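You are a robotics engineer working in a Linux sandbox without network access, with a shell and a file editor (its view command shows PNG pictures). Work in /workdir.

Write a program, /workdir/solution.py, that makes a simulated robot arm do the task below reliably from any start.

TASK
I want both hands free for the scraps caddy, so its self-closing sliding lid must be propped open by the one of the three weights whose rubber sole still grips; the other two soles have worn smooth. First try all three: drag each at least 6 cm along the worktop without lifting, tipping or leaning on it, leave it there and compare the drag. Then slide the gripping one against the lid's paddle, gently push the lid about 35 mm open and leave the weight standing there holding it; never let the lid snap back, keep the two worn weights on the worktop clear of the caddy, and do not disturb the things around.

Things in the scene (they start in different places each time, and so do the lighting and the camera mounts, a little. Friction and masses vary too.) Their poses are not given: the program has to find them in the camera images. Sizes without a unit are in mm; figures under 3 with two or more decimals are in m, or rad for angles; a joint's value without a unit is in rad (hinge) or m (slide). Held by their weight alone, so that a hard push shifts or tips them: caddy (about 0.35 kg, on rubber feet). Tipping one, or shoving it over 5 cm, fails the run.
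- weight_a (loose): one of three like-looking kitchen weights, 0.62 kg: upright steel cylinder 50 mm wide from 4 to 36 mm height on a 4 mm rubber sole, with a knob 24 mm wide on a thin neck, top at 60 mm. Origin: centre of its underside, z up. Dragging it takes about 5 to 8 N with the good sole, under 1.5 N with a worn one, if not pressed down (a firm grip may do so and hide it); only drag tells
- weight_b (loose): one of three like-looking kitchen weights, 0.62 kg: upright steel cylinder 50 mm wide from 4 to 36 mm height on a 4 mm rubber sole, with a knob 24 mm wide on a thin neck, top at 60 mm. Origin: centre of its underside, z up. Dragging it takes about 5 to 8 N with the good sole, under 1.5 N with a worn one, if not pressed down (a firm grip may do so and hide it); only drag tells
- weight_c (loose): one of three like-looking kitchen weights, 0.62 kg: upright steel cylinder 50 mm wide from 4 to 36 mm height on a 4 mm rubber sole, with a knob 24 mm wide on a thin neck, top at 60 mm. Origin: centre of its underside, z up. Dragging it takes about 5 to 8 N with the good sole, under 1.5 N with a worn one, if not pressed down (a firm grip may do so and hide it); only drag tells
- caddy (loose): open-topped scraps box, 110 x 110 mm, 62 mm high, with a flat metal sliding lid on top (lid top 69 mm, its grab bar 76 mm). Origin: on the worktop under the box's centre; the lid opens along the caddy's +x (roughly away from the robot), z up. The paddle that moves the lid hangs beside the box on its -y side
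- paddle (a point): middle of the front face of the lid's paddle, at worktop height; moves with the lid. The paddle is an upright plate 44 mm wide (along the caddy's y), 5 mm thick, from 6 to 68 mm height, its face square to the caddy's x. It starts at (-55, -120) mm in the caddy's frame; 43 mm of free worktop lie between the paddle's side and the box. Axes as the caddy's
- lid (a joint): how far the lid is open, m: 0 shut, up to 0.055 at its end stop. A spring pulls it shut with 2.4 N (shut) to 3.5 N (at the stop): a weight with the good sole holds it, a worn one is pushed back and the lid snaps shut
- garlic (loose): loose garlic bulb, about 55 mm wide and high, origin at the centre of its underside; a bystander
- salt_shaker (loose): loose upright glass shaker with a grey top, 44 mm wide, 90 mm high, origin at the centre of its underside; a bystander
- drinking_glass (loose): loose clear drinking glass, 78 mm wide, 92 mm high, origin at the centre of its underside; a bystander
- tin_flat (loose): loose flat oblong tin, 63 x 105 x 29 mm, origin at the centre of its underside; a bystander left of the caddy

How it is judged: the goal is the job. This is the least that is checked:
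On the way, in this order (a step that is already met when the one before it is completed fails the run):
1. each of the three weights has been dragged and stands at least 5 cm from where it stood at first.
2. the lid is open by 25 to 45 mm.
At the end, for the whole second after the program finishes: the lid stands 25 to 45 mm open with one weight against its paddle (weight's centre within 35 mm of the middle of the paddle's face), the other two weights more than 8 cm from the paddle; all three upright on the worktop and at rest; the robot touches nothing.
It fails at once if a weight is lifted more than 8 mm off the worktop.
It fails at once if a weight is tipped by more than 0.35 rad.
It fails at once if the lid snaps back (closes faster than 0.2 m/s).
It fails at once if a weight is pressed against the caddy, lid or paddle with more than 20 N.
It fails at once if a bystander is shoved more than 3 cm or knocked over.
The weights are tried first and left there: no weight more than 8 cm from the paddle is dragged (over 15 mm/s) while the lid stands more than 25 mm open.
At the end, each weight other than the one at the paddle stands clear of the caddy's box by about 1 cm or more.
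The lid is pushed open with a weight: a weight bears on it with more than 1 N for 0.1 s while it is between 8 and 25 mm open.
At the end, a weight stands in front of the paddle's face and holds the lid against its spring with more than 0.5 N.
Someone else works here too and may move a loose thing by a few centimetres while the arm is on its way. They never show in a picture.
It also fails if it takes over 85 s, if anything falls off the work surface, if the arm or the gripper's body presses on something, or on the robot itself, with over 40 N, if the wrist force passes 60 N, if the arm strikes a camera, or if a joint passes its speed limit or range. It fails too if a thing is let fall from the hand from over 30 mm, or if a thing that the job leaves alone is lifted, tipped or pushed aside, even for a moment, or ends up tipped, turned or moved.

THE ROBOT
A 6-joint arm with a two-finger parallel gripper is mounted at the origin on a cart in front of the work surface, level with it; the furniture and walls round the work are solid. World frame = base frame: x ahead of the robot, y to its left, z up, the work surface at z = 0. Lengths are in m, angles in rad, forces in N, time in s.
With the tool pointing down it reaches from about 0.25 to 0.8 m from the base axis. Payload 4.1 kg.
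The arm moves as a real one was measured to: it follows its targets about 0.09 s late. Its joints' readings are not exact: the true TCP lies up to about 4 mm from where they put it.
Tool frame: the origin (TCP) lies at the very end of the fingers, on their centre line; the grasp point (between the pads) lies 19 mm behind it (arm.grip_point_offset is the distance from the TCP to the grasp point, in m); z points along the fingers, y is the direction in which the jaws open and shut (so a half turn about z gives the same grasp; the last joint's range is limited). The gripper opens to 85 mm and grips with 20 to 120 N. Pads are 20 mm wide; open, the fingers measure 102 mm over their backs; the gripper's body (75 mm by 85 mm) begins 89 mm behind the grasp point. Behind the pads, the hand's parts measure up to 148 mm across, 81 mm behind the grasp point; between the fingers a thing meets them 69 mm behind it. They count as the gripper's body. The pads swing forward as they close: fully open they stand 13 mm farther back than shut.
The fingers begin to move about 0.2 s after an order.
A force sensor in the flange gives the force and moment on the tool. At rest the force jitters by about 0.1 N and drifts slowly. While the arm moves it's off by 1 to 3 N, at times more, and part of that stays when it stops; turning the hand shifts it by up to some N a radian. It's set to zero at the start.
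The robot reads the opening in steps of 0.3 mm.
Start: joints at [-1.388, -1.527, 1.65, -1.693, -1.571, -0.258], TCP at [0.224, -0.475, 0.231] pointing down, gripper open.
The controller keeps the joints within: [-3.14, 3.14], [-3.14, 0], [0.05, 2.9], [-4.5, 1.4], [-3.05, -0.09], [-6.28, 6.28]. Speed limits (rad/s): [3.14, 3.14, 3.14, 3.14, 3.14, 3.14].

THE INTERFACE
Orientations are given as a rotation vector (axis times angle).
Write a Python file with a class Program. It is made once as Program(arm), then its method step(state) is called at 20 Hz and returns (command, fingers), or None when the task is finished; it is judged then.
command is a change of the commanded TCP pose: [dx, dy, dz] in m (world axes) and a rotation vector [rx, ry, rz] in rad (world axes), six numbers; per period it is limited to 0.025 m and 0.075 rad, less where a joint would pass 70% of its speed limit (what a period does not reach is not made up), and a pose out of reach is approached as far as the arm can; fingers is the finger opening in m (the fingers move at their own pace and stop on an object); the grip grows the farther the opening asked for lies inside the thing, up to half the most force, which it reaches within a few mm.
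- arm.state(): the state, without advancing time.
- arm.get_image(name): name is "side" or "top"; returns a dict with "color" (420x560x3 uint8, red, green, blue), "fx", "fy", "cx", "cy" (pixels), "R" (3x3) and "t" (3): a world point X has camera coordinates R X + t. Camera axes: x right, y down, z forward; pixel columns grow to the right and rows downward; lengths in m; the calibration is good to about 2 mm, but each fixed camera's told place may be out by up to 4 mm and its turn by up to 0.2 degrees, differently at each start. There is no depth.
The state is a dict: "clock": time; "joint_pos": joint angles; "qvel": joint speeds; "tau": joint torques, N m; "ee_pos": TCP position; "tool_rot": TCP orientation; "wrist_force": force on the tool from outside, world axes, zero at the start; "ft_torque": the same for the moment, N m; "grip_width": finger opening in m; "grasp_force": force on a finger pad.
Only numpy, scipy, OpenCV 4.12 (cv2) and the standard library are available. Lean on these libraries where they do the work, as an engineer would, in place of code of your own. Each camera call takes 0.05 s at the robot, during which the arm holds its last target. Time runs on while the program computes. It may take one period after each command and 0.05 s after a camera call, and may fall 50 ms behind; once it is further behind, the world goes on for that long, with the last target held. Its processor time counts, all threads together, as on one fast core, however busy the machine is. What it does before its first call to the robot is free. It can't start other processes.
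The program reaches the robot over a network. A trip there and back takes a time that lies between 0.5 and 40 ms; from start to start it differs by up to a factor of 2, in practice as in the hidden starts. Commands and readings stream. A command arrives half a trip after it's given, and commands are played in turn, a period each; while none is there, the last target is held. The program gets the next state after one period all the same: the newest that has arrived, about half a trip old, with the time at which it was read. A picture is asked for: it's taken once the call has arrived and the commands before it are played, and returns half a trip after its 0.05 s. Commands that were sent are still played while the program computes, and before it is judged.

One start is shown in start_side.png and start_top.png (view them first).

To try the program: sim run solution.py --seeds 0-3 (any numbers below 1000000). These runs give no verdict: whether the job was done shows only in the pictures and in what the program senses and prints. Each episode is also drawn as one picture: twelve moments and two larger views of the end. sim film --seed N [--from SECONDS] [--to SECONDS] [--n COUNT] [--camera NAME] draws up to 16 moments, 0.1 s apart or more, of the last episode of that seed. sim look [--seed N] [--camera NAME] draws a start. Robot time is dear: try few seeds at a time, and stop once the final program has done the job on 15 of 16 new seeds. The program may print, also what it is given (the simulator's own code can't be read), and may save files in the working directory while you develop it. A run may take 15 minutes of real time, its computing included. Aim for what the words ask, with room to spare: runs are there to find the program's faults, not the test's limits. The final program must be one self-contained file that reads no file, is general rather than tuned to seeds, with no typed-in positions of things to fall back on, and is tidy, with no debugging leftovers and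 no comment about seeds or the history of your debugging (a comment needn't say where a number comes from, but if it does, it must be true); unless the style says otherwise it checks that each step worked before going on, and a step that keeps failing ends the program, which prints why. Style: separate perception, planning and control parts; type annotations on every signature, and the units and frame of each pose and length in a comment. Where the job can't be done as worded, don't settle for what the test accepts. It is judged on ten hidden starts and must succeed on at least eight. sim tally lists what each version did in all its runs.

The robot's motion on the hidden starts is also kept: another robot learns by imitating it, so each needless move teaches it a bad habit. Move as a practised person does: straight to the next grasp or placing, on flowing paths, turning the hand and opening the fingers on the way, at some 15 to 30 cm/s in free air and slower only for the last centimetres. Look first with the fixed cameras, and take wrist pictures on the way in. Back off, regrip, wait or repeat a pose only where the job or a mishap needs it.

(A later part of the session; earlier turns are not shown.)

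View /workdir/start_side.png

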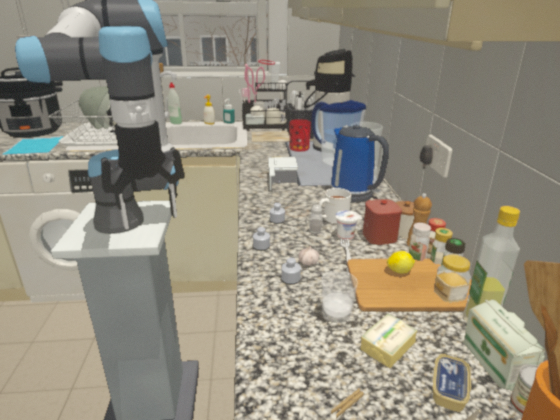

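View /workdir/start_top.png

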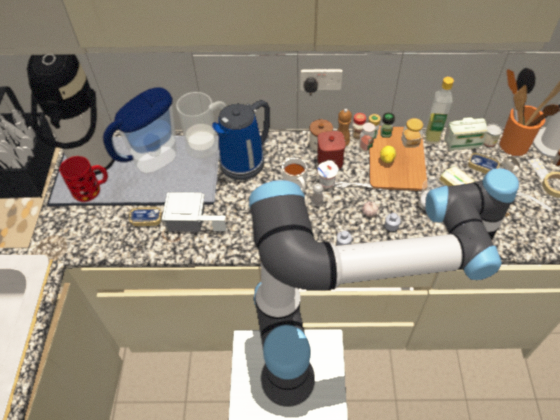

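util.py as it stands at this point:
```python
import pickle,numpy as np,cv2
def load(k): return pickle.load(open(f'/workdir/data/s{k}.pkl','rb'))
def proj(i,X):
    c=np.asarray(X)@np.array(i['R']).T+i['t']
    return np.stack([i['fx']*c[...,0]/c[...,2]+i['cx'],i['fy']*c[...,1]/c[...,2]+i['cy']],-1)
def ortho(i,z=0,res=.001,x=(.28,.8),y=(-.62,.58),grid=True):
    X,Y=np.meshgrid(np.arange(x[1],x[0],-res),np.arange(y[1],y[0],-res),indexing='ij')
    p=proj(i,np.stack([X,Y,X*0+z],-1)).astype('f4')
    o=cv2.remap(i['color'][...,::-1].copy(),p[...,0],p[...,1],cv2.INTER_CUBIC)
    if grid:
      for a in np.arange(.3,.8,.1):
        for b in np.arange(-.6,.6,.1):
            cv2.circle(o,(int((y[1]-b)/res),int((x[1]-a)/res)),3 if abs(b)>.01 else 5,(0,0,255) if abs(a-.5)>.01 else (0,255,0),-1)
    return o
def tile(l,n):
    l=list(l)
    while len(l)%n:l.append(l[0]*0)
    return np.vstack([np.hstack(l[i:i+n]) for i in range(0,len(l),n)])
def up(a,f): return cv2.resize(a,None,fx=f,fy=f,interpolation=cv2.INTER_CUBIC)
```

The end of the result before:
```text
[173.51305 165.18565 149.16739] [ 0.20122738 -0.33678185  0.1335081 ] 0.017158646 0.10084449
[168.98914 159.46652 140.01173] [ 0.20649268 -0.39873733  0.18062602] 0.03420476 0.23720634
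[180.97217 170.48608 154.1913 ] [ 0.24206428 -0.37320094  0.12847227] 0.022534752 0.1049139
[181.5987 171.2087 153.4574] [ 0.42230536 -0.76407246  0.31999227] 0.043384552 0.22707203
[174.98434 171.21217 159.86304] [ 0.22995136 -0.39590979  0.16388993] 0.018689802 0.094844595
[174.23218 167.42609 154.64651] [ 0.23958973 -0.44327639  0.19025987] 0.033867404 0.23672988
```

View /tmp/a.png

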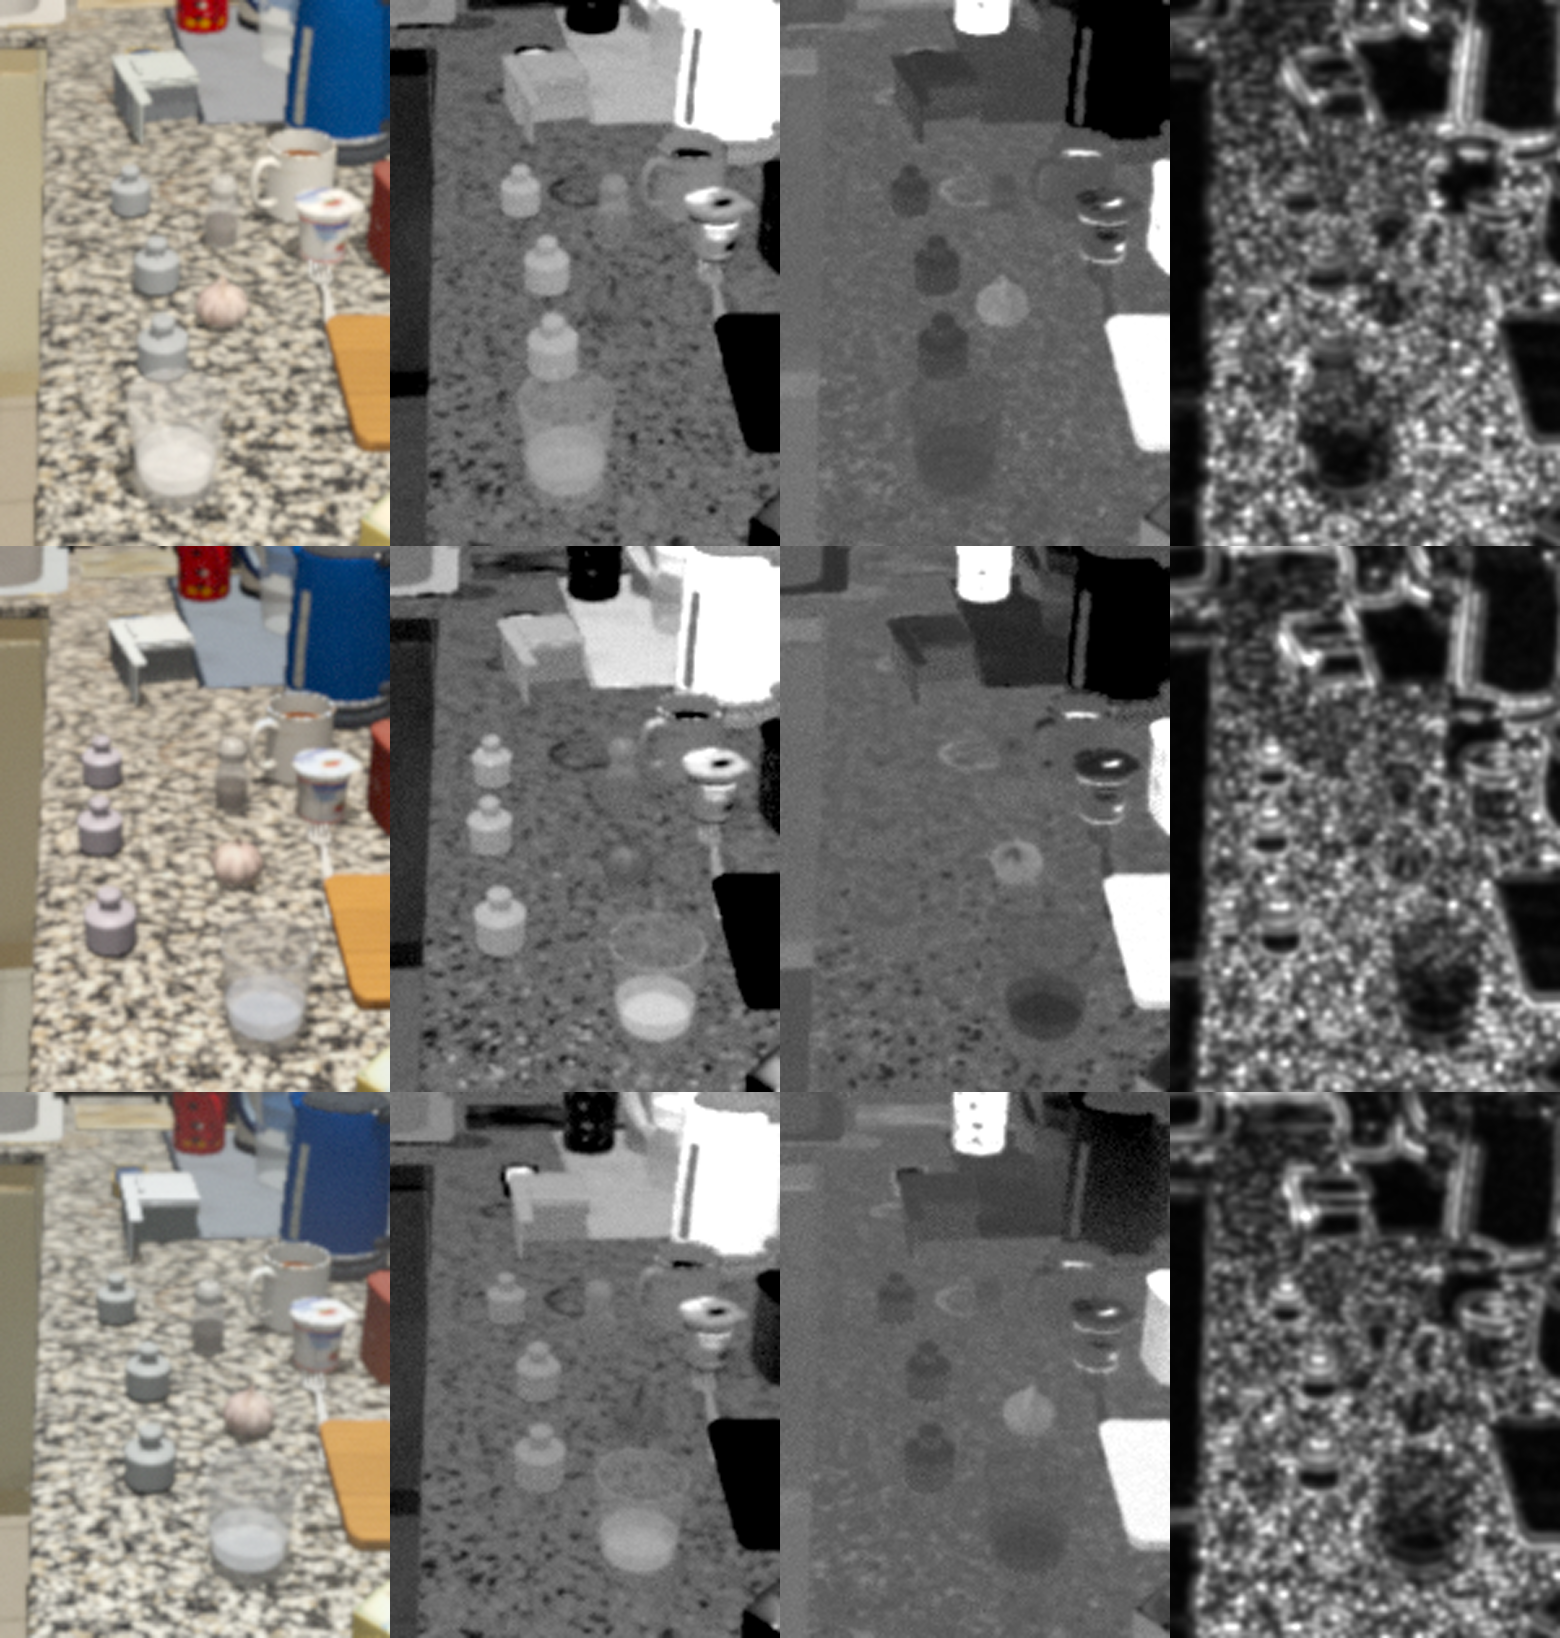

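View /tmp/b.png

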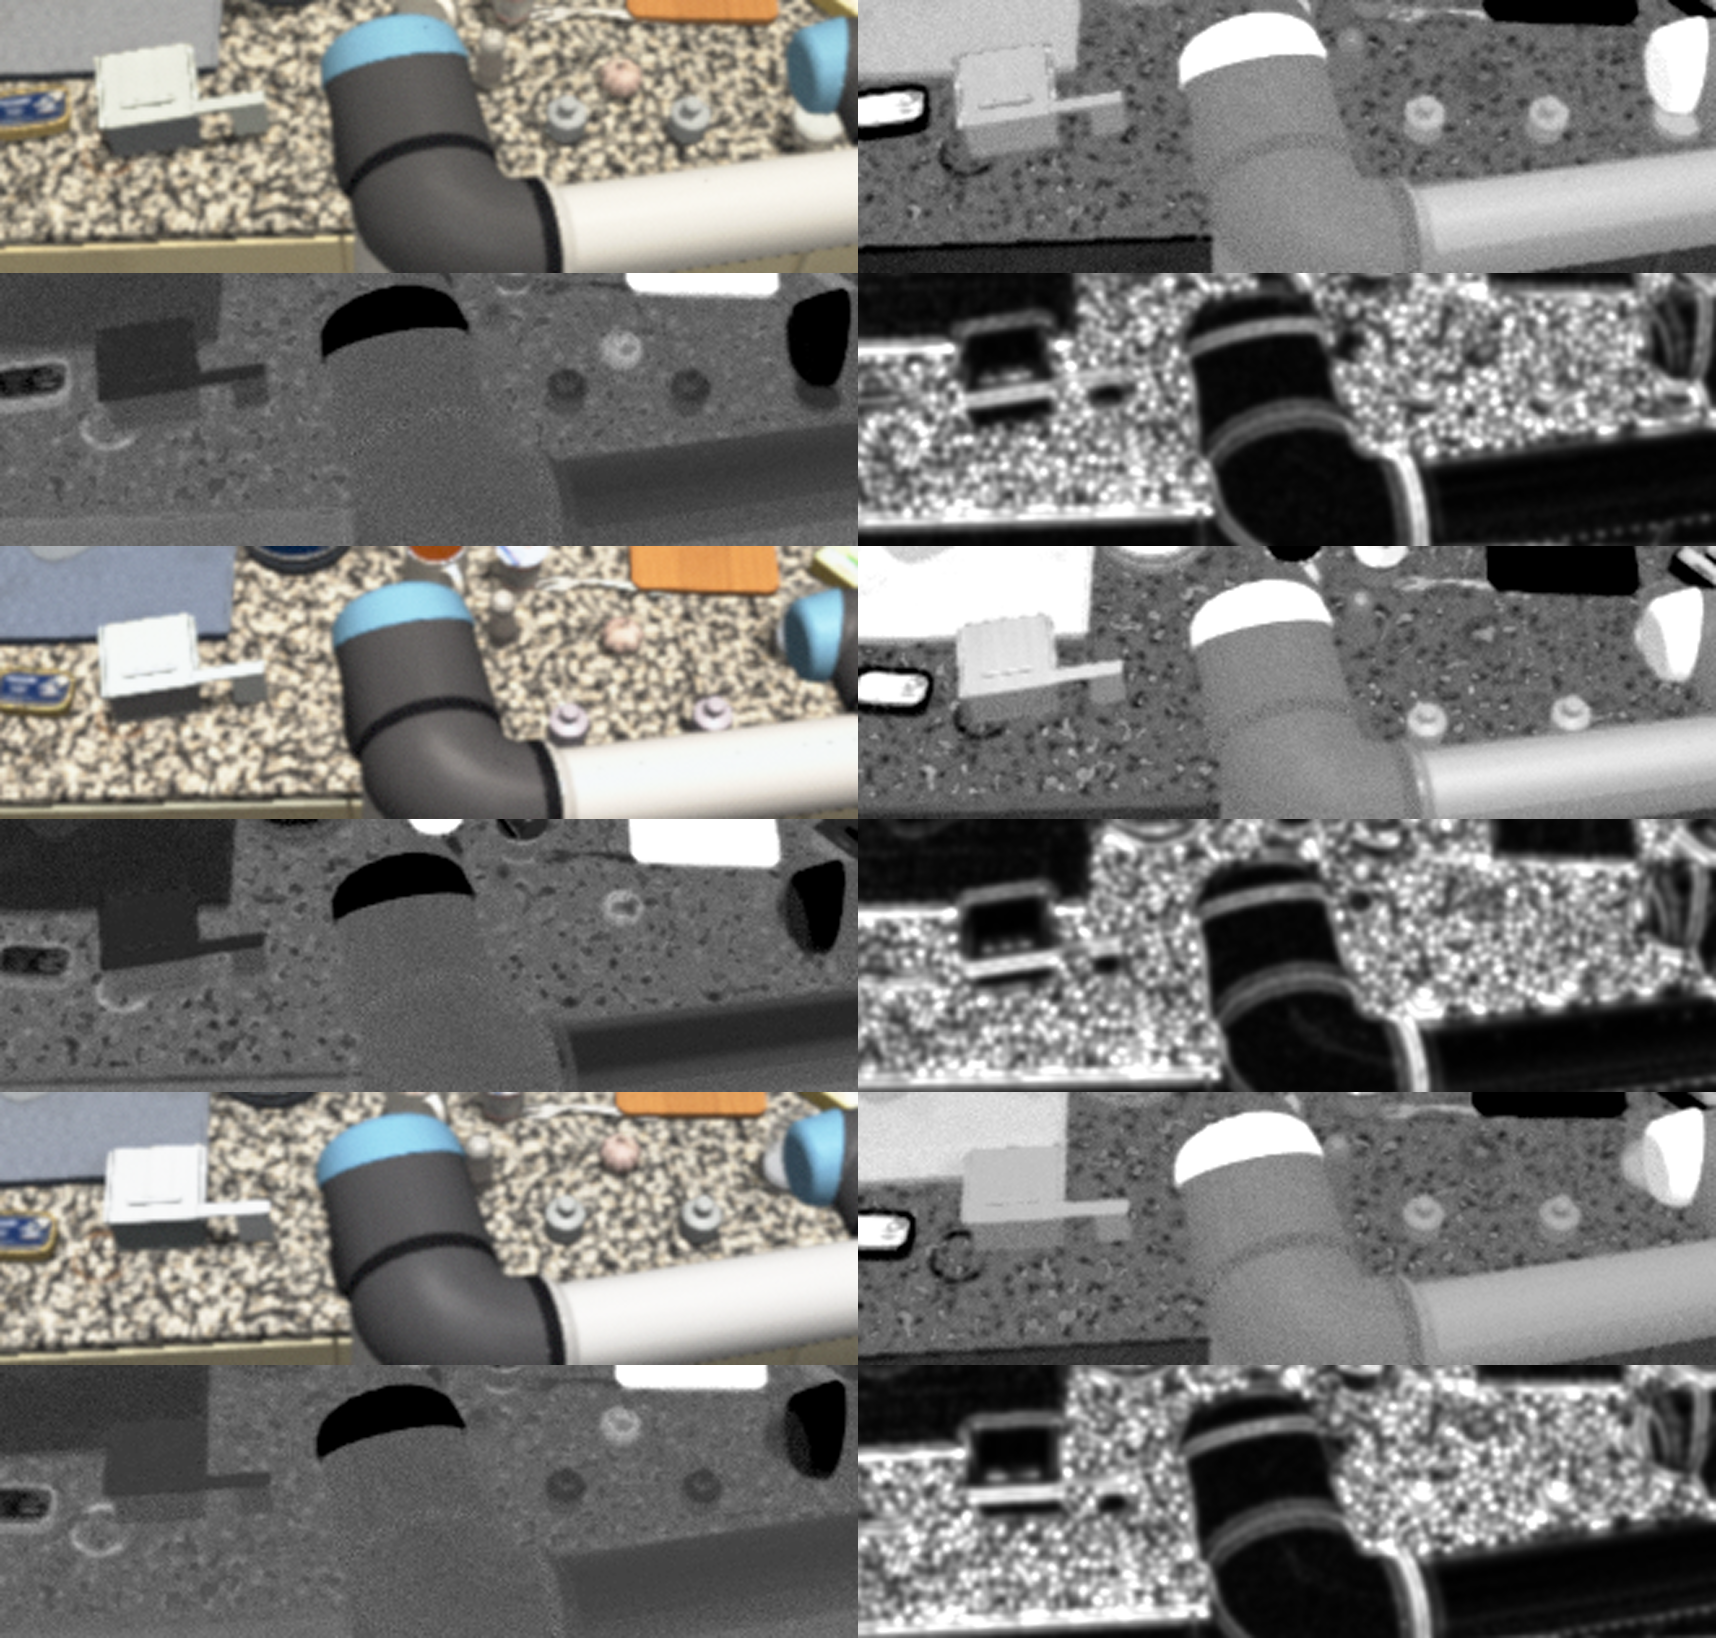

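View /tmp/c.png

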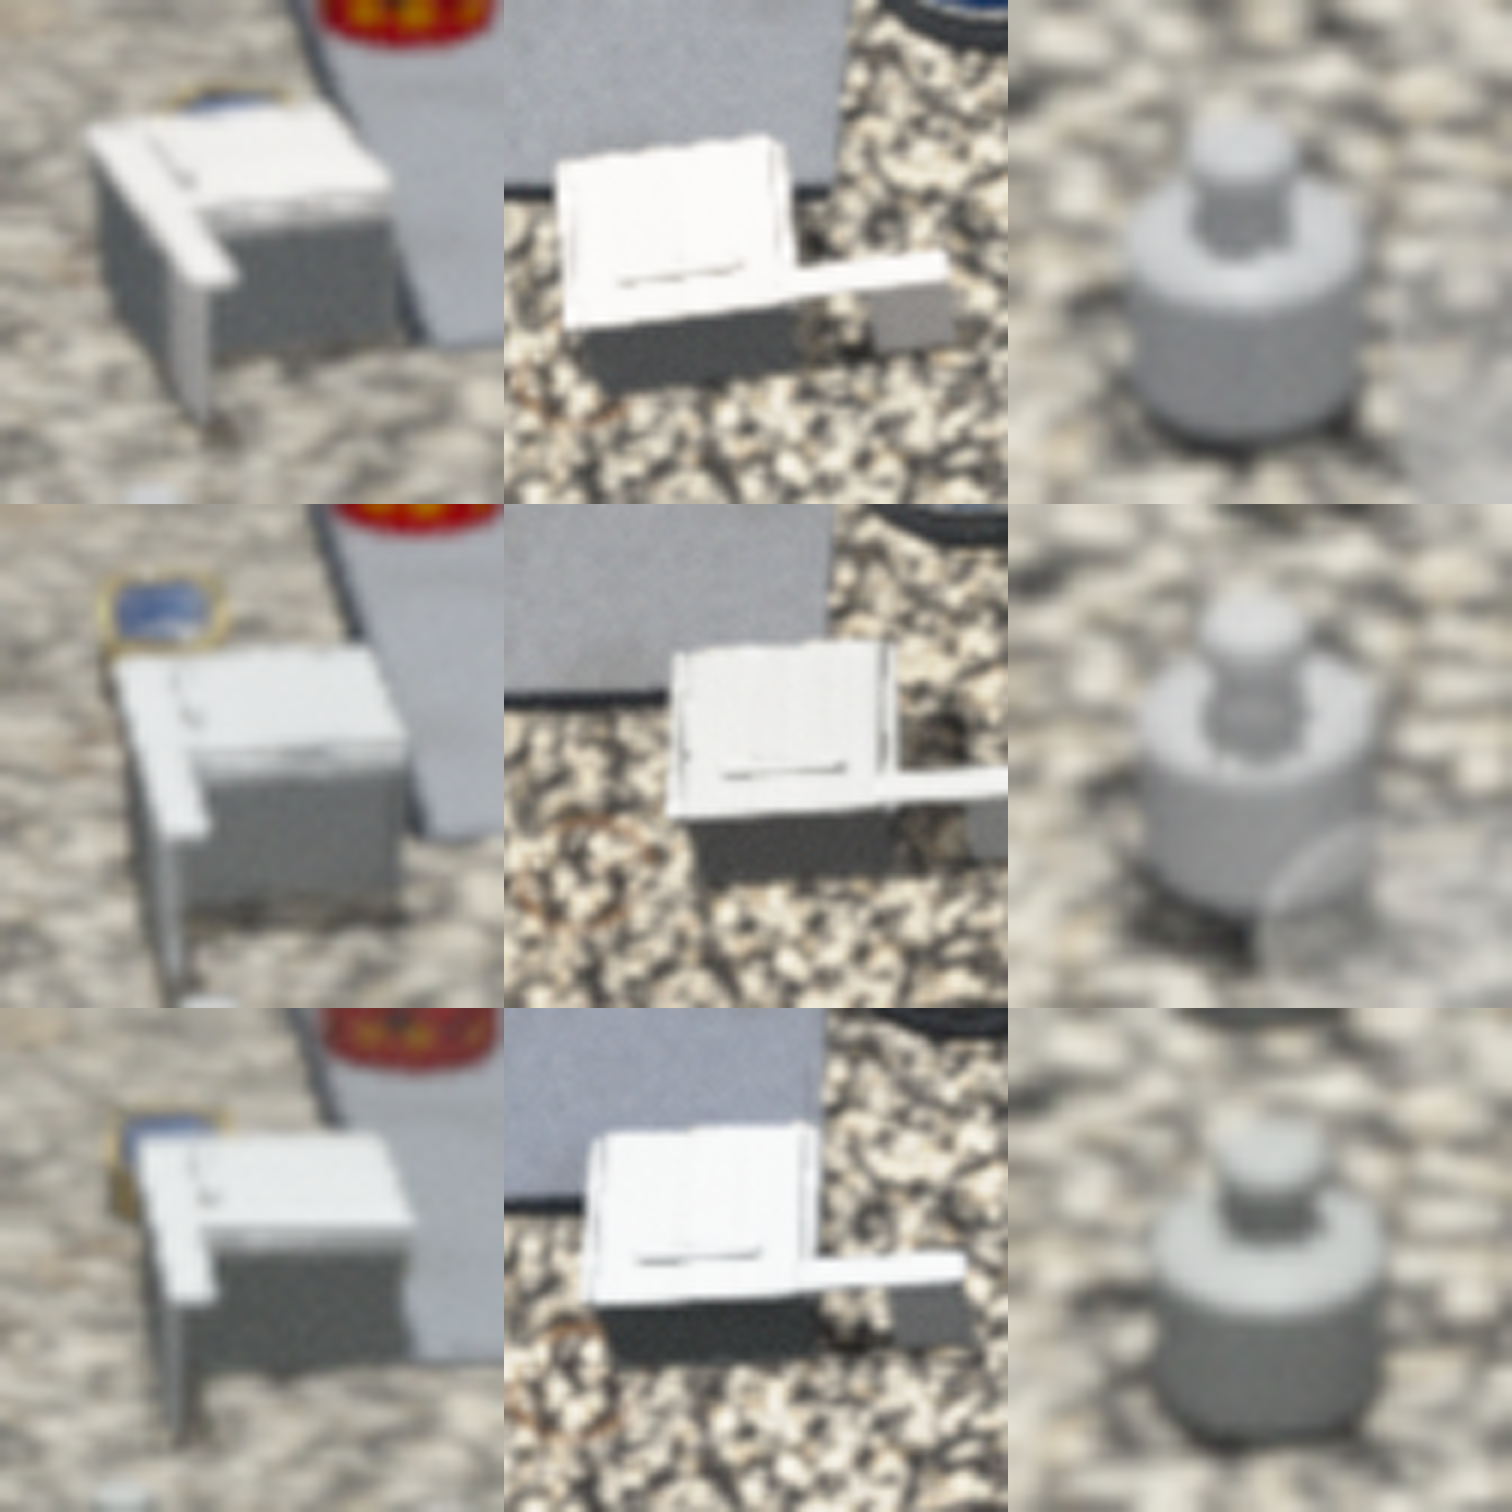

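```bash
cd /workdir; cat > g.py <<'E'
from util import *
C=[]
for k in range(8):
    d=load(k)
    o=ortho(d['side'],res=.001,x=(.25,.6),y=(-.6,.0),grid=False).astype('f4').mean(2)
    t=np.abs(o[:,8:]-o[:,:-8]); t=np.median(t,1); xs=np.arange(.6,.25,-.001)
    print(k,xs[np.where(t>.5*np.percentile(t,75))[0].max()], t[::20].round())
for k in (7,3):
  for n in('top','side'):
    o=ortho(load(k)[n],z=.069,res=.0004,x=(.46,.66),y=(.14,.41),grid=False)
    for j in range(0,675,25): cv2.line(o,(j,0),(j,8),(0,0,255));cv2.line(o,(0,j),(8,j),(0,0,255))
    C.append(o)
cv2.imwrite('/tmp/a.png',tile(C,2))
S=[];T=[]
for k in range(8):
    i=load(k)['side'];u,v=proj(i,(.6,-.1,.045)).astype(int)
    c=i['color'].astype('f4');g=np.median(ortho(i,res=.004,x=(.4,.6),grid=False).reshape(-1,3),0)[::-1];c/=g
    b=c[...,2]-(c[...,0]+c[...,1])/2
    for L,a in((S,i['color'][...,::-1]),(T,cv2.cvtColor(np.clip(100+b*1500,0,255).astype('u1'),8))):
        L.append(up(a[v-28:v+28,u-18:u+18],6))
cv2.imwrite('/tmp/b.png',tile(S+T,8))
E
python3 g.py
```

View /tmp/a.png

View /tmp/b.png

```text
0 0.3819999999999998 [14. 16. 14. 14. 16. 19. 17. 20. 20. 21. 17.  4.  1.  1.  1.  1.  1.  1.]
1 0.3859999999999998 [15. 23. 21. 14. 15. 13. 15. 20. 19. 19. 19.  1.  1.  1.  1.  1.  1.  1.]
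2 0.3839999999999998 [19. 23. 17. 16. 15. 15. 19. 21. 21. 21. 20.  2.  1.  1.  1.  1.  1.  1.]
3 0.3849999999999998 [15. 17. 16. 17. 20. 18. 19. 19. 14. 19. 17.  2.  1.  1.  1.  1.  1.  1.]
4 0.3809999999999998 [13. 11. 16. 19. 17. 19. 14. 19. 19. 20. 17.  8.  1.  1.  1.  1.  1.  1.]
5 0.3809999999999998 [14. 15. 15. 20. 21. 22. 16. 20. 17. 19. 19.  9.  1.  1.  1.  1.  1.  1.]
6 0.3859999999999998 [19. 22. 16. 16. 13. 17. 17. 20. 18. 20. 19.  1.  1.  1.  1.  1.  1.  1.]
7 0.3799999999999998 [14. 13. 13. 17. 19. 19. 16. 20. 20. 19. 18. 11.  1.  1.  1.  1.  1.  1.]
```

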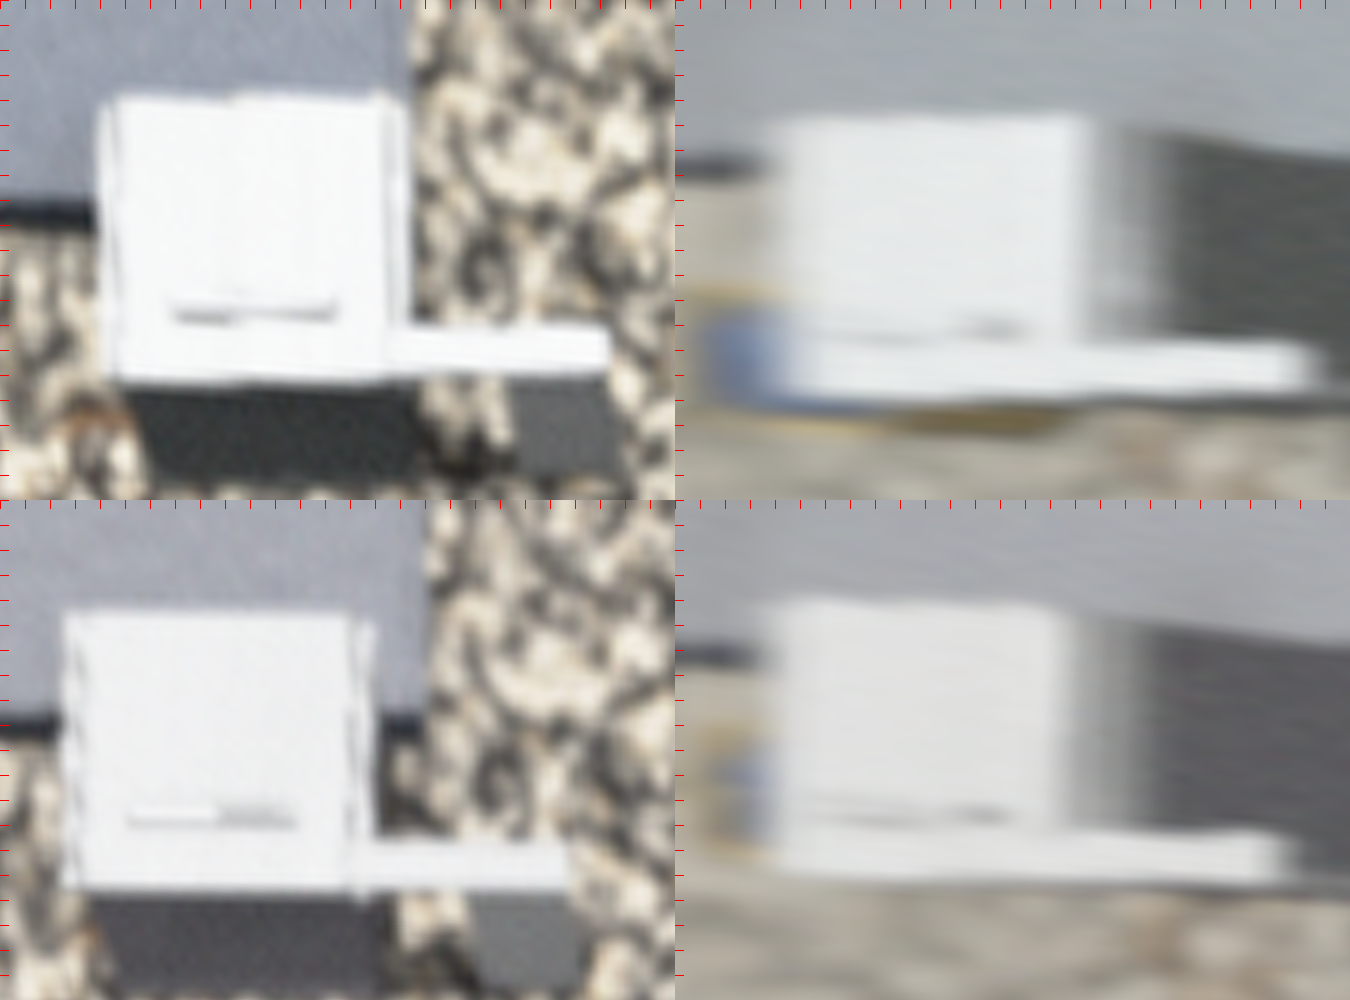

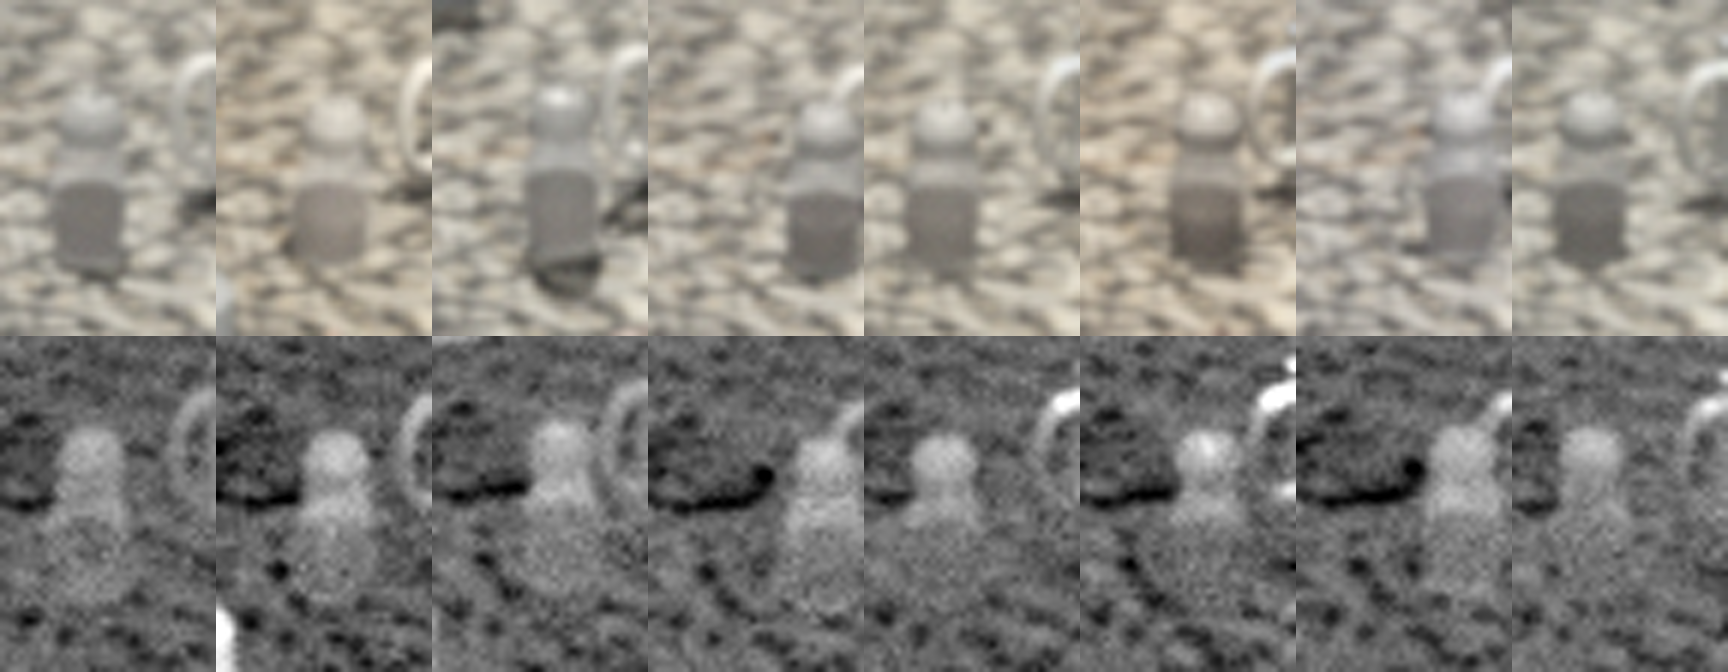

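```bash
cd /workdir; cat > p1.py <<'E'
"""Find the weight whose sole still grips and prop the caddy's lid open with it.

Unless a comment says otherwise, lengths are in m, angles in rad, forces in N and times in s,
and points and directions are in the world (robot base) frame: x ahead, y left, z up, with the
worktop at z = 0. An "xy" is a point on the worktop, a "yaw" an angle about z measured from +x.
"""
from __future__ import annotations

from dataclasses import dataclass
from typing import Any, Callable, Generator, Sequence

import cv2
import numpy as np
from scipy import ndimage
from scipy.spatial.transform import Rotation

Array = np.ndarray
cv2.setNumThreads(1)

WEIGHT_RADIUS = 0.025  # m
PADDLE_XY = np.array([-0.055, -0.120])  # m, caddy frame: middle of the paddle's face, lid shut
REACH_Y = 0.62  # m: the worktop is searched this far to either side of the robot
WORK_DEPTH = 0.29  # m: and this far back from its front edge


class TaskError(Exception):
    """A step failed for good; the message says why."""


def heading(yaw: float) -> Array:
    """Unit xy vector at `yaw`."""
    return np.array([np.cos(yaw), np.sin(yaw)])


def turned(xy: Array, yaw: float) -> Array:
    """Points (..., 2) turned about the origin by `yaw`."""
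    return np.asarray(xy) @ np.array([heading(yaw), heading(yaw + np.pi / 2)])


def norm(vectors: Array) -> Array:
    """Lengths along the last axis."""
    return np.linalg.norm(vectors, axis=-1)


# ======================================================================================
# Perception
# ======================================================================================

@dataclass(frozen=True)
class Shape:
    """How a thing looks: convex parts, painted in order, with a value per image channel."""

    name: str
    channels: tuple[str, ...]
    parts: tuple[tuple[Array, tuple[float, ...]], ...]  # corners (n, 3) in m, thing's frame
    radius: float  # m, of its footprint
    min_score: float  # least correlation that counts as a sighting


def lathe(*rings: tuple[float, float]) -> Array:
    """Corners of an upright round part from (radius, height) rings; m, thing's frame."""
    angles = np.linspace(0, 2 * np.pi, 24, endpoint=False)
    return np.array([(r * np.cos(a), r * np.sin(a), z) for r, z in rings for a in angles])


def block(xs: Sequence[float], ys: Sequence[float], zs: Sequence[float]) -> Array:
    """Corners of a box or plate from its extents; m, thing's frame."""
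    return np.array([(x, y, z) for x in xs for y in ys for z in zs])


WEIGHT = Shape("weight", ("blue",), (
    (lathe((0.025, 0.004), (0.025, 0.036)), (0.75,)),
    (lathe((0.024, 0.036)), (1.0,)),
    (lathe((0.007, 0.036), (0.007, 0.048)), (0.7,)),
    (lathe((0.012, 0.048), (0.012, 0.059)), (0.75,)),
    (lathe((0.011, 0.060)), (1.0,))), WEIGHT_RADIUS, 0.72)
GARLIC = Shape("garlic", ("red",), (
    (lathe((0.014, 0.0), (0.025, 0.010), (0.028, 0.022), (0.022, 0.036), (0.004, 0.050)),
     (1.0,)),), 0.029, 0.5)
SHAKER = Shape("salt shaker", ("blue", "light"), (
    (lathe((0.019, 0.002), (0.020, 0.040)), (0.3, -1.0)),
    (lathe((0.019, 0.055), (0.016, 0.068)), (0.9, -0.1)),
    (lathe((0.017, 0.074), (0.015, 0.084), (0.006, 0.090)), (1.0, 0.1))), 0.023, 0.5)
GLASS = Shape("drinking glass", ("blue",), (
    (lathe((0.031, 0.0), (0.039, 0.092)), (0.3,)),
    (lathe((0.028, 0.010), (0.030, 0.025)), (1.0,))), 0.040, 0.6)
BOX_PART = (block((-0.055, 0.055), (-0.055, 0.055), (0.002, 0.062)), (0.4, -1.0))
LID_PARTS = (
    (block((-0.055, -0.050), (-0.142, -0.098), (0.006, 0.068)), (0.6, -0.4)),
    (block((-0.055, 0.056), (-0.060, 0.060), (0.068,)), (1.0, 0.8)),
    (block((-0.055, -0.036), (-0.142, 0.0), (0.069,)), (1.0, 0.8)))
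CADDY = Shape("caddy", ("blue", "light"), (BOX_PART, *LID_PARTS), 0.078, 0.55)
BYSTANDERS = (GARLIC, SHAKER, GLASS)


@dataclass(frozen=True)
class Sighting:
    """A thing as one camera sees it."""

    xy: Array  # m, world frame by that camera's calibration
    yaw: float  # rad
    score: float  # correlation with the picture, at most 1


class View:
    """One picture with its calibration, in channels that are zero on the bare worktop."""

    SUPERSAMPLE = 4
    BORDER = 3  # pixels of background matched round a silhouette

    def __init__(self, image: dict[str, Any], worktop_rgb: Array | None = None) -> None:
        self.rotation, self.shift = np.asarray(image["R"]), np.asarray(image["t"])
        self.focal = np.array([image["fx"], image["fy"]])  # pixels
        self.centre = np.array([image["cx"], image["cy"]])  # pixels
        self.rgb = image["color"].astype(np.float32)
        self.channels: dict[str, Array] = {}
        if worktop_rgb is not None:
            red, green, blue = cv2.split(self.rgb / worktop_rgb)
            self.channels = {"blue": np.clip(blue - (red + green) / 2, -0.03, 0.25),
                             "red": np.clip(red - green, -0.02, 0.12),
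                             "light": (red + green + blue) / 3 - 1}

    def project(self, points: Array) -> Array:
        """Pixels (..., 2) of world points (..., 3)."""
        camera = points @ self.rotation.T + self.shift
        return camera[..., :2] / camera[..., 2:] * self.focal + self.centre

    def back_project(self, pixel: Array, height: float) -> Array:
        """World xy at which a pixel's ray is `height` above the worktop."""
        origin = -self.shift @ self.rotation
        ray = np.append((pixel - self.centre) / self.focal, 1.0) @ self.rotation
        return (origin + ray * (height - origin[2]) / ray[2])[:2]

    def ground(self, xs: Array, ys: Array) -> Array:
        """Colours (len(xs), len(ys), 3) seen at a grid of worktop points."""
        x, y = np.meshgrid(xs, ys, indexing="ij")
        pixels = self.project(np.stack([x, y, 0 * x], axis=-1)).astype(np.float32)
        return cv2.remap(self.rgb, pixels, None, cv2.INTER_LINEAR)

    def render(self, shape: Shape, xy: Array, yaw: float) -> tuple[Array, Array, Array]:
        """Template (rows, columns, channels), its mask and its top left pixel."""
        outlines = [self.project(np.column_stack([turned(p[:, :2], yaw) + xy, p[:, 2]]))
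                    for p, _ in shape.parts]
        corner = np.floor(np.vstack(outlines).min(0)).astype(int) - self.BORDER
        cols, rows = np.ceil(np.vstack(outlines).max(0)).astype(int) + self.BORDER + 1 - corner
        fine = np.zeros((rows * self.SUPERSAMPLE, cols * self.SUPERSAMPLE,
                         len(shape.channels) + 1), np.float32)
        for outline, (_, values) in zip(outlines, shape.parts):
            sixteenths = np.rint(((outline - corner + 0.5) * self.SUPERSAMPLE - 0.5) * 16)
            cv2.fillConvexPoly(fine, cv2.convexHull(sixteenths.astype(np.int32)),
                               (*values, 1.0), shift=4)
        coarse = cv2.resize(fine, (cols, rows), interpolation=cv2.INTER_AREA)
        disc = cv2.getStructuringElement(cv2.MORPH_ELLIPSE, (2 * self.BORDER + 1,) * 2)
        mask = cv2.dilate((coarse[..., -1] > 0.3).astype(np.uint8), disc)
        return cv2.GaussianBlur(coarse, (0, 0), 0.7)[..., :-1], mask, corner

    def match(self, shape: Shape, xy: Array, yaw: float, span: float) -> Sighting:
        """Best match of the shape, as it would look at `xy`, within about `span` of there."""
        template, mask, corner = self.render(shape, xy, yaw)
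        height = float(np.mean([p[:, 2].mean() for p, _ in shape.parts]))
        anchor = self.project(np.append(xy, height))
        square = self.project(block(xy[0] + np.array([-span, span]),
                                    xy[1] + np.array([-span, span]), (height,)))
        reach = np.ceil(np.abs(square - anchor).mean(0)).astype(int) + 1  # pixels
        size = np.array(mask.shape[::-1]) + 2 * reach
        middle = corner - reach + (size - 1) / 2
        scores = np.mean([
            cv2.matchTemplate(cv2.getRectSubPix(self.channels[name], size.tolist(), middle.tolist()),
                              template[..., i].copy(), cv2.TM_CCOEFF_NORMED, mask=mask)
            for i, name in enumerate(shape.channels)], axis=0)
        scores[~(np.abs(scores) <= 1)] = 0  # featureless patches have no correlation
        _, score, _, (col, row) = cv2.minMaxLoc(scores[1:-1, 1:-1])
        peak = np.array([col + 1 + parabola_peak(scores[row + 1, col:col + 3]),
                         row + 1 + parabola_peak(scores[row:row + 3, col + 1])])
        return Sighting(self.back_project(anchor + peak - reach, height), yaw, score)

    def track(self, shape: Shape, xy: Array, yaw: float, span: float) -> Sighting:
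        """As `match`, refined with the template redrawn at the match."""
        return self.match(shape, self.match(shape, xy, yaw, span).xy, yaw, 0.004)

    def track_turned(self, shape: Shape, xy: Array, yaw: float, span: float) -> Sighting:
        """As `track`, and also fits the yaw within 0.16 rad."""
        xy = self.match(shape, xy, yaw, span).xy
        step = 0.04  # rad
        tries = [self.match(shape, xy, yaw + step * i, 0.008) for i in range(-4, 5)]
        scores = np.array([t.score for t in tries])
        best = 1 + int(np.argmax(scores[1:-1]))
        yaw = tries[best].yaw + step * parabola_peak(scores[best - 1:best + 2])
        return self.match(shape, tries[best].xy, yaw, 0.004)

    def search(self, shape: Shape, edge_x: float, tile: float,
               yaws: Sequence[float] = (0.0,)) -> list[Sighting]:
        """Distinct matches on the work area behind `edge_x`, best first; one per `tile` (m)."""
        found = [self.match(shape, np.array([x, y]), yaw, tile / 2)
                 for x in np.arange(edge_x + tile / 2, edge_x + WORK_DEPTH, tile)
                 for y in np.arange(tile / 2 - REACH_Y, REACH_Y, tile) for yaw in yaws]
        distinct: list[Sighting] = []
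        for sighting in sorted(found, key=lambda s: -s.score):
            if all(norm(sighting.xy - other.xy) > 2 * shape.radius for other in distinct):
                distinct.append(sighting)
        refined = [self.track(shape, s.xy, s.yaw, 0.01) for s in distinct[:6]]
        return sorted(refined, key=lambda s: -s.score)


def parabola_peak(values: Array) -> float:
    """Where three evenly spaced values peak, in steps from the middle one."""
    bend = values[0] - 2 * values[1] + values[2]
    return float(np.clip((values[0] - values[2]) / (2 * bend), -1, 1)) if bend < 0 else 0.0


def find_front_edge(side: View) -> float:
    """World x of the worktop's front edge: where the stone's speckle begins."""
    xs = np.arange(0.25, 0.60, 0.002)
    light = side.ground(xs, np.arange(-REACH_Y, 0.0, 0.008)).mean(axis=2)
    speckle = np.median(np.abs(np.diff(light, axis=1)), axis=1)
    stone = ndimage.binary_opening(speckle > 0.5 * np.percentile(speckle, 75), iterations=4)
    return float(xs[np.argmax(stone)])

E
cat > t1.py <<'E'
from util import *
from p1 import *
import time
np.set_printoptions(precision=4,suppress=True)
f=lambda L:' '.join('(%.4f %.4f %.2f)'%(*s.xy,s.score) for s in L)
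for k in range(8):
    d=load(k);t=time.process_time()
    e=find_front_edge(View(d['side']))
    V={n:View(d[n],View(d[n]).ground(np.arange(e+.01,e+.09,.004),np.arange(.12,.5,.004)).mean((0,1))) for n in('side','top')}
    print('seed',k,e)
    W=V['side'].search(WEIGHT,e,.097);print(' W',f(W[:5]),time.process_time()-t)
    print(' Wt',f([V['top'].track(WEIGHT,w.xy,0,.02) for w in W[:3]]))
    for s in BYSTANDERS: print(' ',s.name,f(V['side'].search(s,e,.145)[:4]))
    print(time.process_time()-t)
    C=V['top'].search(CADDY,e,.3,(-.3,-.1,.1,.3));c=V['top'].track_turned(CADDY,C[0].xy,C[0].yaw,.01);c2=V['side'].track_turned(CADDY,c.xy,c.yaw,.02);c3=V['side'].track(CADDY,c.xy,c.yaw,.02)
    print(' C',f(C[:2]),'|',f([c,c2,c3]),'%.3f %.3f'%(c.yaw,c2.yaw),time.process_time()-t)
E
python3 t1.py
```

```text
seed 0 0.3820000000000001
 W (0.5042 -0.1780 0.97) (0.4900 -0.3675 0.96) (0.4828 -0.0065 0.96) (0.5494 -0.4820 0.67) (0.6002 -0.0302 0.64) 0.10551667099999995
 Wt (0.5086 -0.1792 0.96) (0.4936 -0.3690 0.96) (0.4446 -0.0161 0.28)
  garlic (0.6018 -0.2792 0.93) (0.6930 -0.3394 0.55) (0.5570 0.0001 0.55) (0.6836 -0.4766 0.54)
  salt shaker (0.5851 -0.1119 0.73) (0.5268 -0.5411 0.68) (0.5000 -0.2269 0.61) (0.4783 -0.0607 0.60)
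  drinking glass (0.5462 -0.4775 0.87) (0.4843 -0.0003 0.73) (0.4901 -0.3617 0.65) (0.5066 -0.1763 0.56)
0.281102886
 C (0.5510 0.3235 0.84) (0.6250 0.0572 0.57) | (0.5476 0.3243 0.87) (0.5425 0.3226 0.76) (0.5424 0.3231 0.76) 0.174 0.170 0.507788651
seed 1 0.3860000000000001
 W (0.5143 -0.1963 0.97) (0.4971 -0.0122 0.96) (0.5073 -0.3502 0.94) (0.5069 -0.5094 0.69) (0.6102 -0.0498 0.64) 0.0964121739999999
 Wt (0.5070 -0.1871 0.95) (0.5177 -0.0212 0.30) (0.5003 -0.3404 0.94)
  garlic (0.5759 -0.2713 0.92) (0.6969 -0.3412 0.56) (0.4726 0.3512 0.55) (0.6873 -0.4780 0.53)
  salt shaker (0.5979 -0.1144 0.66) (0.4931 -0.5598 0.62) (0.4931 -0.0674 0.55) (0.5068 0.3051 0.55)
  drinking glass (0.5035 -0.5073 0.79) (0.4972 -0.0045 0.77) (0.5158 -0.1944 0.64) (0.5076 -0.3444 0.56)
0.2704424780000001
 C (0.5492 0.3330 0.84) (0.6266 0.0082 0.60) | (0.5462 0.3344 0.86) (0.5532 0.3185 0.76) (0.5533 0.3187 0.76) 0.167 0.166 0.4822038609999999
seed 2 0.3860000000000001
 W (0.5095 -0.1860 0.96) (0.5060 -0.0136 0.95) (0.4927 -0.3598 0.94) (0.5211 -0.5071 0.67) (0.6253 -0.0132 0.61) 0.07999223099999986
 Wt (0.5144 -0.1908 0.92) (0.5343 -0.0219 0.31) (0.4969 -0.3625 0.94)
  garlic (0.6250 -0.2623 0.94) (0.4700 0.3637 0.58) (0.6972 -0.3317 0.55) (0.4327 0.0275 0.51)
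  salt shaker (0.5021 -0.5702 0.69) (0.6039 -0.1362 0.62) (0.5071 -0.2335 0.59) (0.5078 0.1783 0.56)
  drinking glass (0.5224 -0.5065 0.81) (0.4928 -0.3559 0.60) (0.5040 -0.0090 0.59) (0.5104 -0.1813 0.58)
0.252216733
 C (0.5499 0.2648 0.87) (0.3772 -0.0157 0.52) | (0.5527 0.2638 0.89) (0.5468 0.2634 0.82) (0.5469 0.2636 0.82) 0.037 0.040 0.46683445599999995
seed 3 0.3860000000000001
 W (0.5009 -0.0382 0.94) (0.4493 -0.1965 0.94) (0.4488 -0.3713 0.93) (0.5703 -0.5006 0.67) (0.6396 -0.0585 0.60) 0.081735793
 Wt (0.5176 -0.0603 0.41) (0.4513 -0.1949 0.86) (0.4476 -0.3712 0.64)
  garlic (0.6101 -0.2750 0.93) (0.4851 0.3207 0.64) (0.6868 -0.4774 0.55) (0.6958 -0.3419 0.54)
  salt shaker (0.6285 -0.1205 0.72) (0.4481 -0.2445 0.62) (0.4978 -0.0913 0.60) (0.5488 -0.5526 0.56)
  drinking glass (0.5725 -0.4992 0.89) (0.4997 -0.0267 0.72) (0.4506 -0.3681 0.64) (0.4482 -0.1886 0.56)
0.26098623099999996
 C (0.5542 0.3246 0.77) (0.6130 0.0627 0.57) | (0.5590 0.3232 0.82) (0.5631 0.3083 0.79) (0.5618 0.3088 0.79) 0.011 -0.013 0.47061855099999983
seed 4 0.3820000000000001
 W (0.5016 -0.1872 0.95) (0.4443 -0.0136 0.94) (0.5085 -0.3498 0.94) (0.5787 -0.5016 0.69) (0.5955 -0.0301 0.57) 0.07763225999999968
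 Wt (0.4949 -0.1879 0.94) (0.4225 -0.0170 0.39) (0.5018 -0.3486 0.93)
  garlic (0.6023 -0.2746 0.90) (0.4746 0.3489 0.61) (0.5520 -0.0064 0.57) (0.4418 0.7045 0.56)
  salt shaker (0.5803 -0.1147 0.76) (0.5697 -0.5497 0.60) (0.4977 -0.2312 0.60) (0.5047 -0.3914 0.59)
  drinking glass (0.5796 -0.4982 0.93) (0.4453 0.0008 0.74) (0.5042 -0.1776 0.74) (0.5088 -0.3459 0.60)
0.25818556899999967
 C (0.5467 0.2996 0.85) (0.5967 0.0376 0.55) | (0.5468 0.2997 0.85) (0.5518 0.2950 0.74) (0.5518 0.2955 0.74) 0.098 0.095 0.4708334919999997
seed 5 0.3800000000000001
 W (0.4540 -0.3620 0.93) (0.4490 -0.1793 0.93) (0.4559 -0.0169 0.92) (0.5810 -0.4970 0.68) (0.6210 -0.0190 0.57) 0.07930879099999988
 Wt (0.4554 -0.3668 0.60) (0.4519 -0.1856 0.79) (0.4424 -0.0242 0.31)
  garlic (0.5914 -0.2612 0.76) (0.6699 0.1564 0.56) (0.4384 0.7066 0.56) (0.6946 -0.3341 0.55)
  salt shaker (0.6076 -0.1075 0.74) (0.5692 0.3321 0.58) (0.4547 -0.4022 0.58) (0.5691 -0.5456 0.58)
  drinking glass (0.5817 -0.4930 0.93) (0.4560 -0.0021 0.75) (0.4539 -0.3560 0.67) (0.4494 -0.1626 0.57)
0.25832561899999984
 C (0.5435 0.3408 0.81) (0.3709 -0.0251 0.57) | (0.5401 0.3418 0.84) (0.5390 0.3521 0.81) (0.5392 0.3522 0.81) 0.173 0.170 0.47296739499999996
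seed 6 0.3860000000000001
 W (0.4990 -0.1884 0.97) (0.5209 -0.0263 0.97) (0.4672 -0.3689 0.96) (0.5297 -0.4924 0.68) (0.6388 -0.0388 0.56) 0.07994950099999976
 Wt (0.5002 -0.1916 0.95) (0.5249 -0.0512 0.36) (0.4705 -0.3731 0.78)
  garlic (0.6160 -0.2724 0.94) (0.6983 -0.3344 0.54) (0.4710 0.3552 0.53) (0.6886 -0.4718 0.53)
  salt shaker (0.6250 -0.1043 0.68) (0.5267 -0.5476 0.66) (0.4659 -0.4097 0.59) (0.5067 0.3355 0.54)
  drinking glass (0.5297 -0.4901 0.89) (0.5207 -0.0171 0.73) (0.5000 -0.1785 0.59) (0.5273 0.5002 0.53)
0.256607598
 C (0.5534 0.3492 0.80) (0.3759 -0.0125 0.58) | (0.5492 0.3505 0.85) (0.5506 0.3469 0.77) (0.5503 0.3469 0.77) 0.193 0.188 0.4775836089999994
seed 7 0.3800000000000001
 W (0.5038 -0.1962 0.90) (0.4931 -0.3664 0.90) (0.4779 -0.0063 0.88) (0.5683 -0.4911 0.69) (0.5948 -0.0275 0.55) 0.07811190999999962
 Wt (0.5121 -0.1981 0.90) (0.5014 -0.3680 0.90) (0.4391 -0.0201 0.37)
  garlic (0.6034 -0.2801 0.91) (0.5543 0.0012 0.58) (0.6840 -0.4713 0.53) (0.6436 0.7037 0.49)
  salt shaker (0.5836 -0.0982 0.75) (0.4746 -0.0589 0.63) (0.4916 -0.4052 0.59) (0.5002 -0.2393 0.59)
  drinking glass (0.5691 -0.4883 0.92) (0.4805 0.0055 0.64) (0.5066 -0.1925 0.58) (0.5304 0.4963 0.56)
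0.25891544999999994
 C (0.5593 0.3081 0.80) (0.3719 -0.0298 0.59) | (0.5635 0.3073 0.84) (0.5558 0.3023 0.76) (0.5556 0.3012 0.76) 0.019 0.022 0.47479160500000006
```

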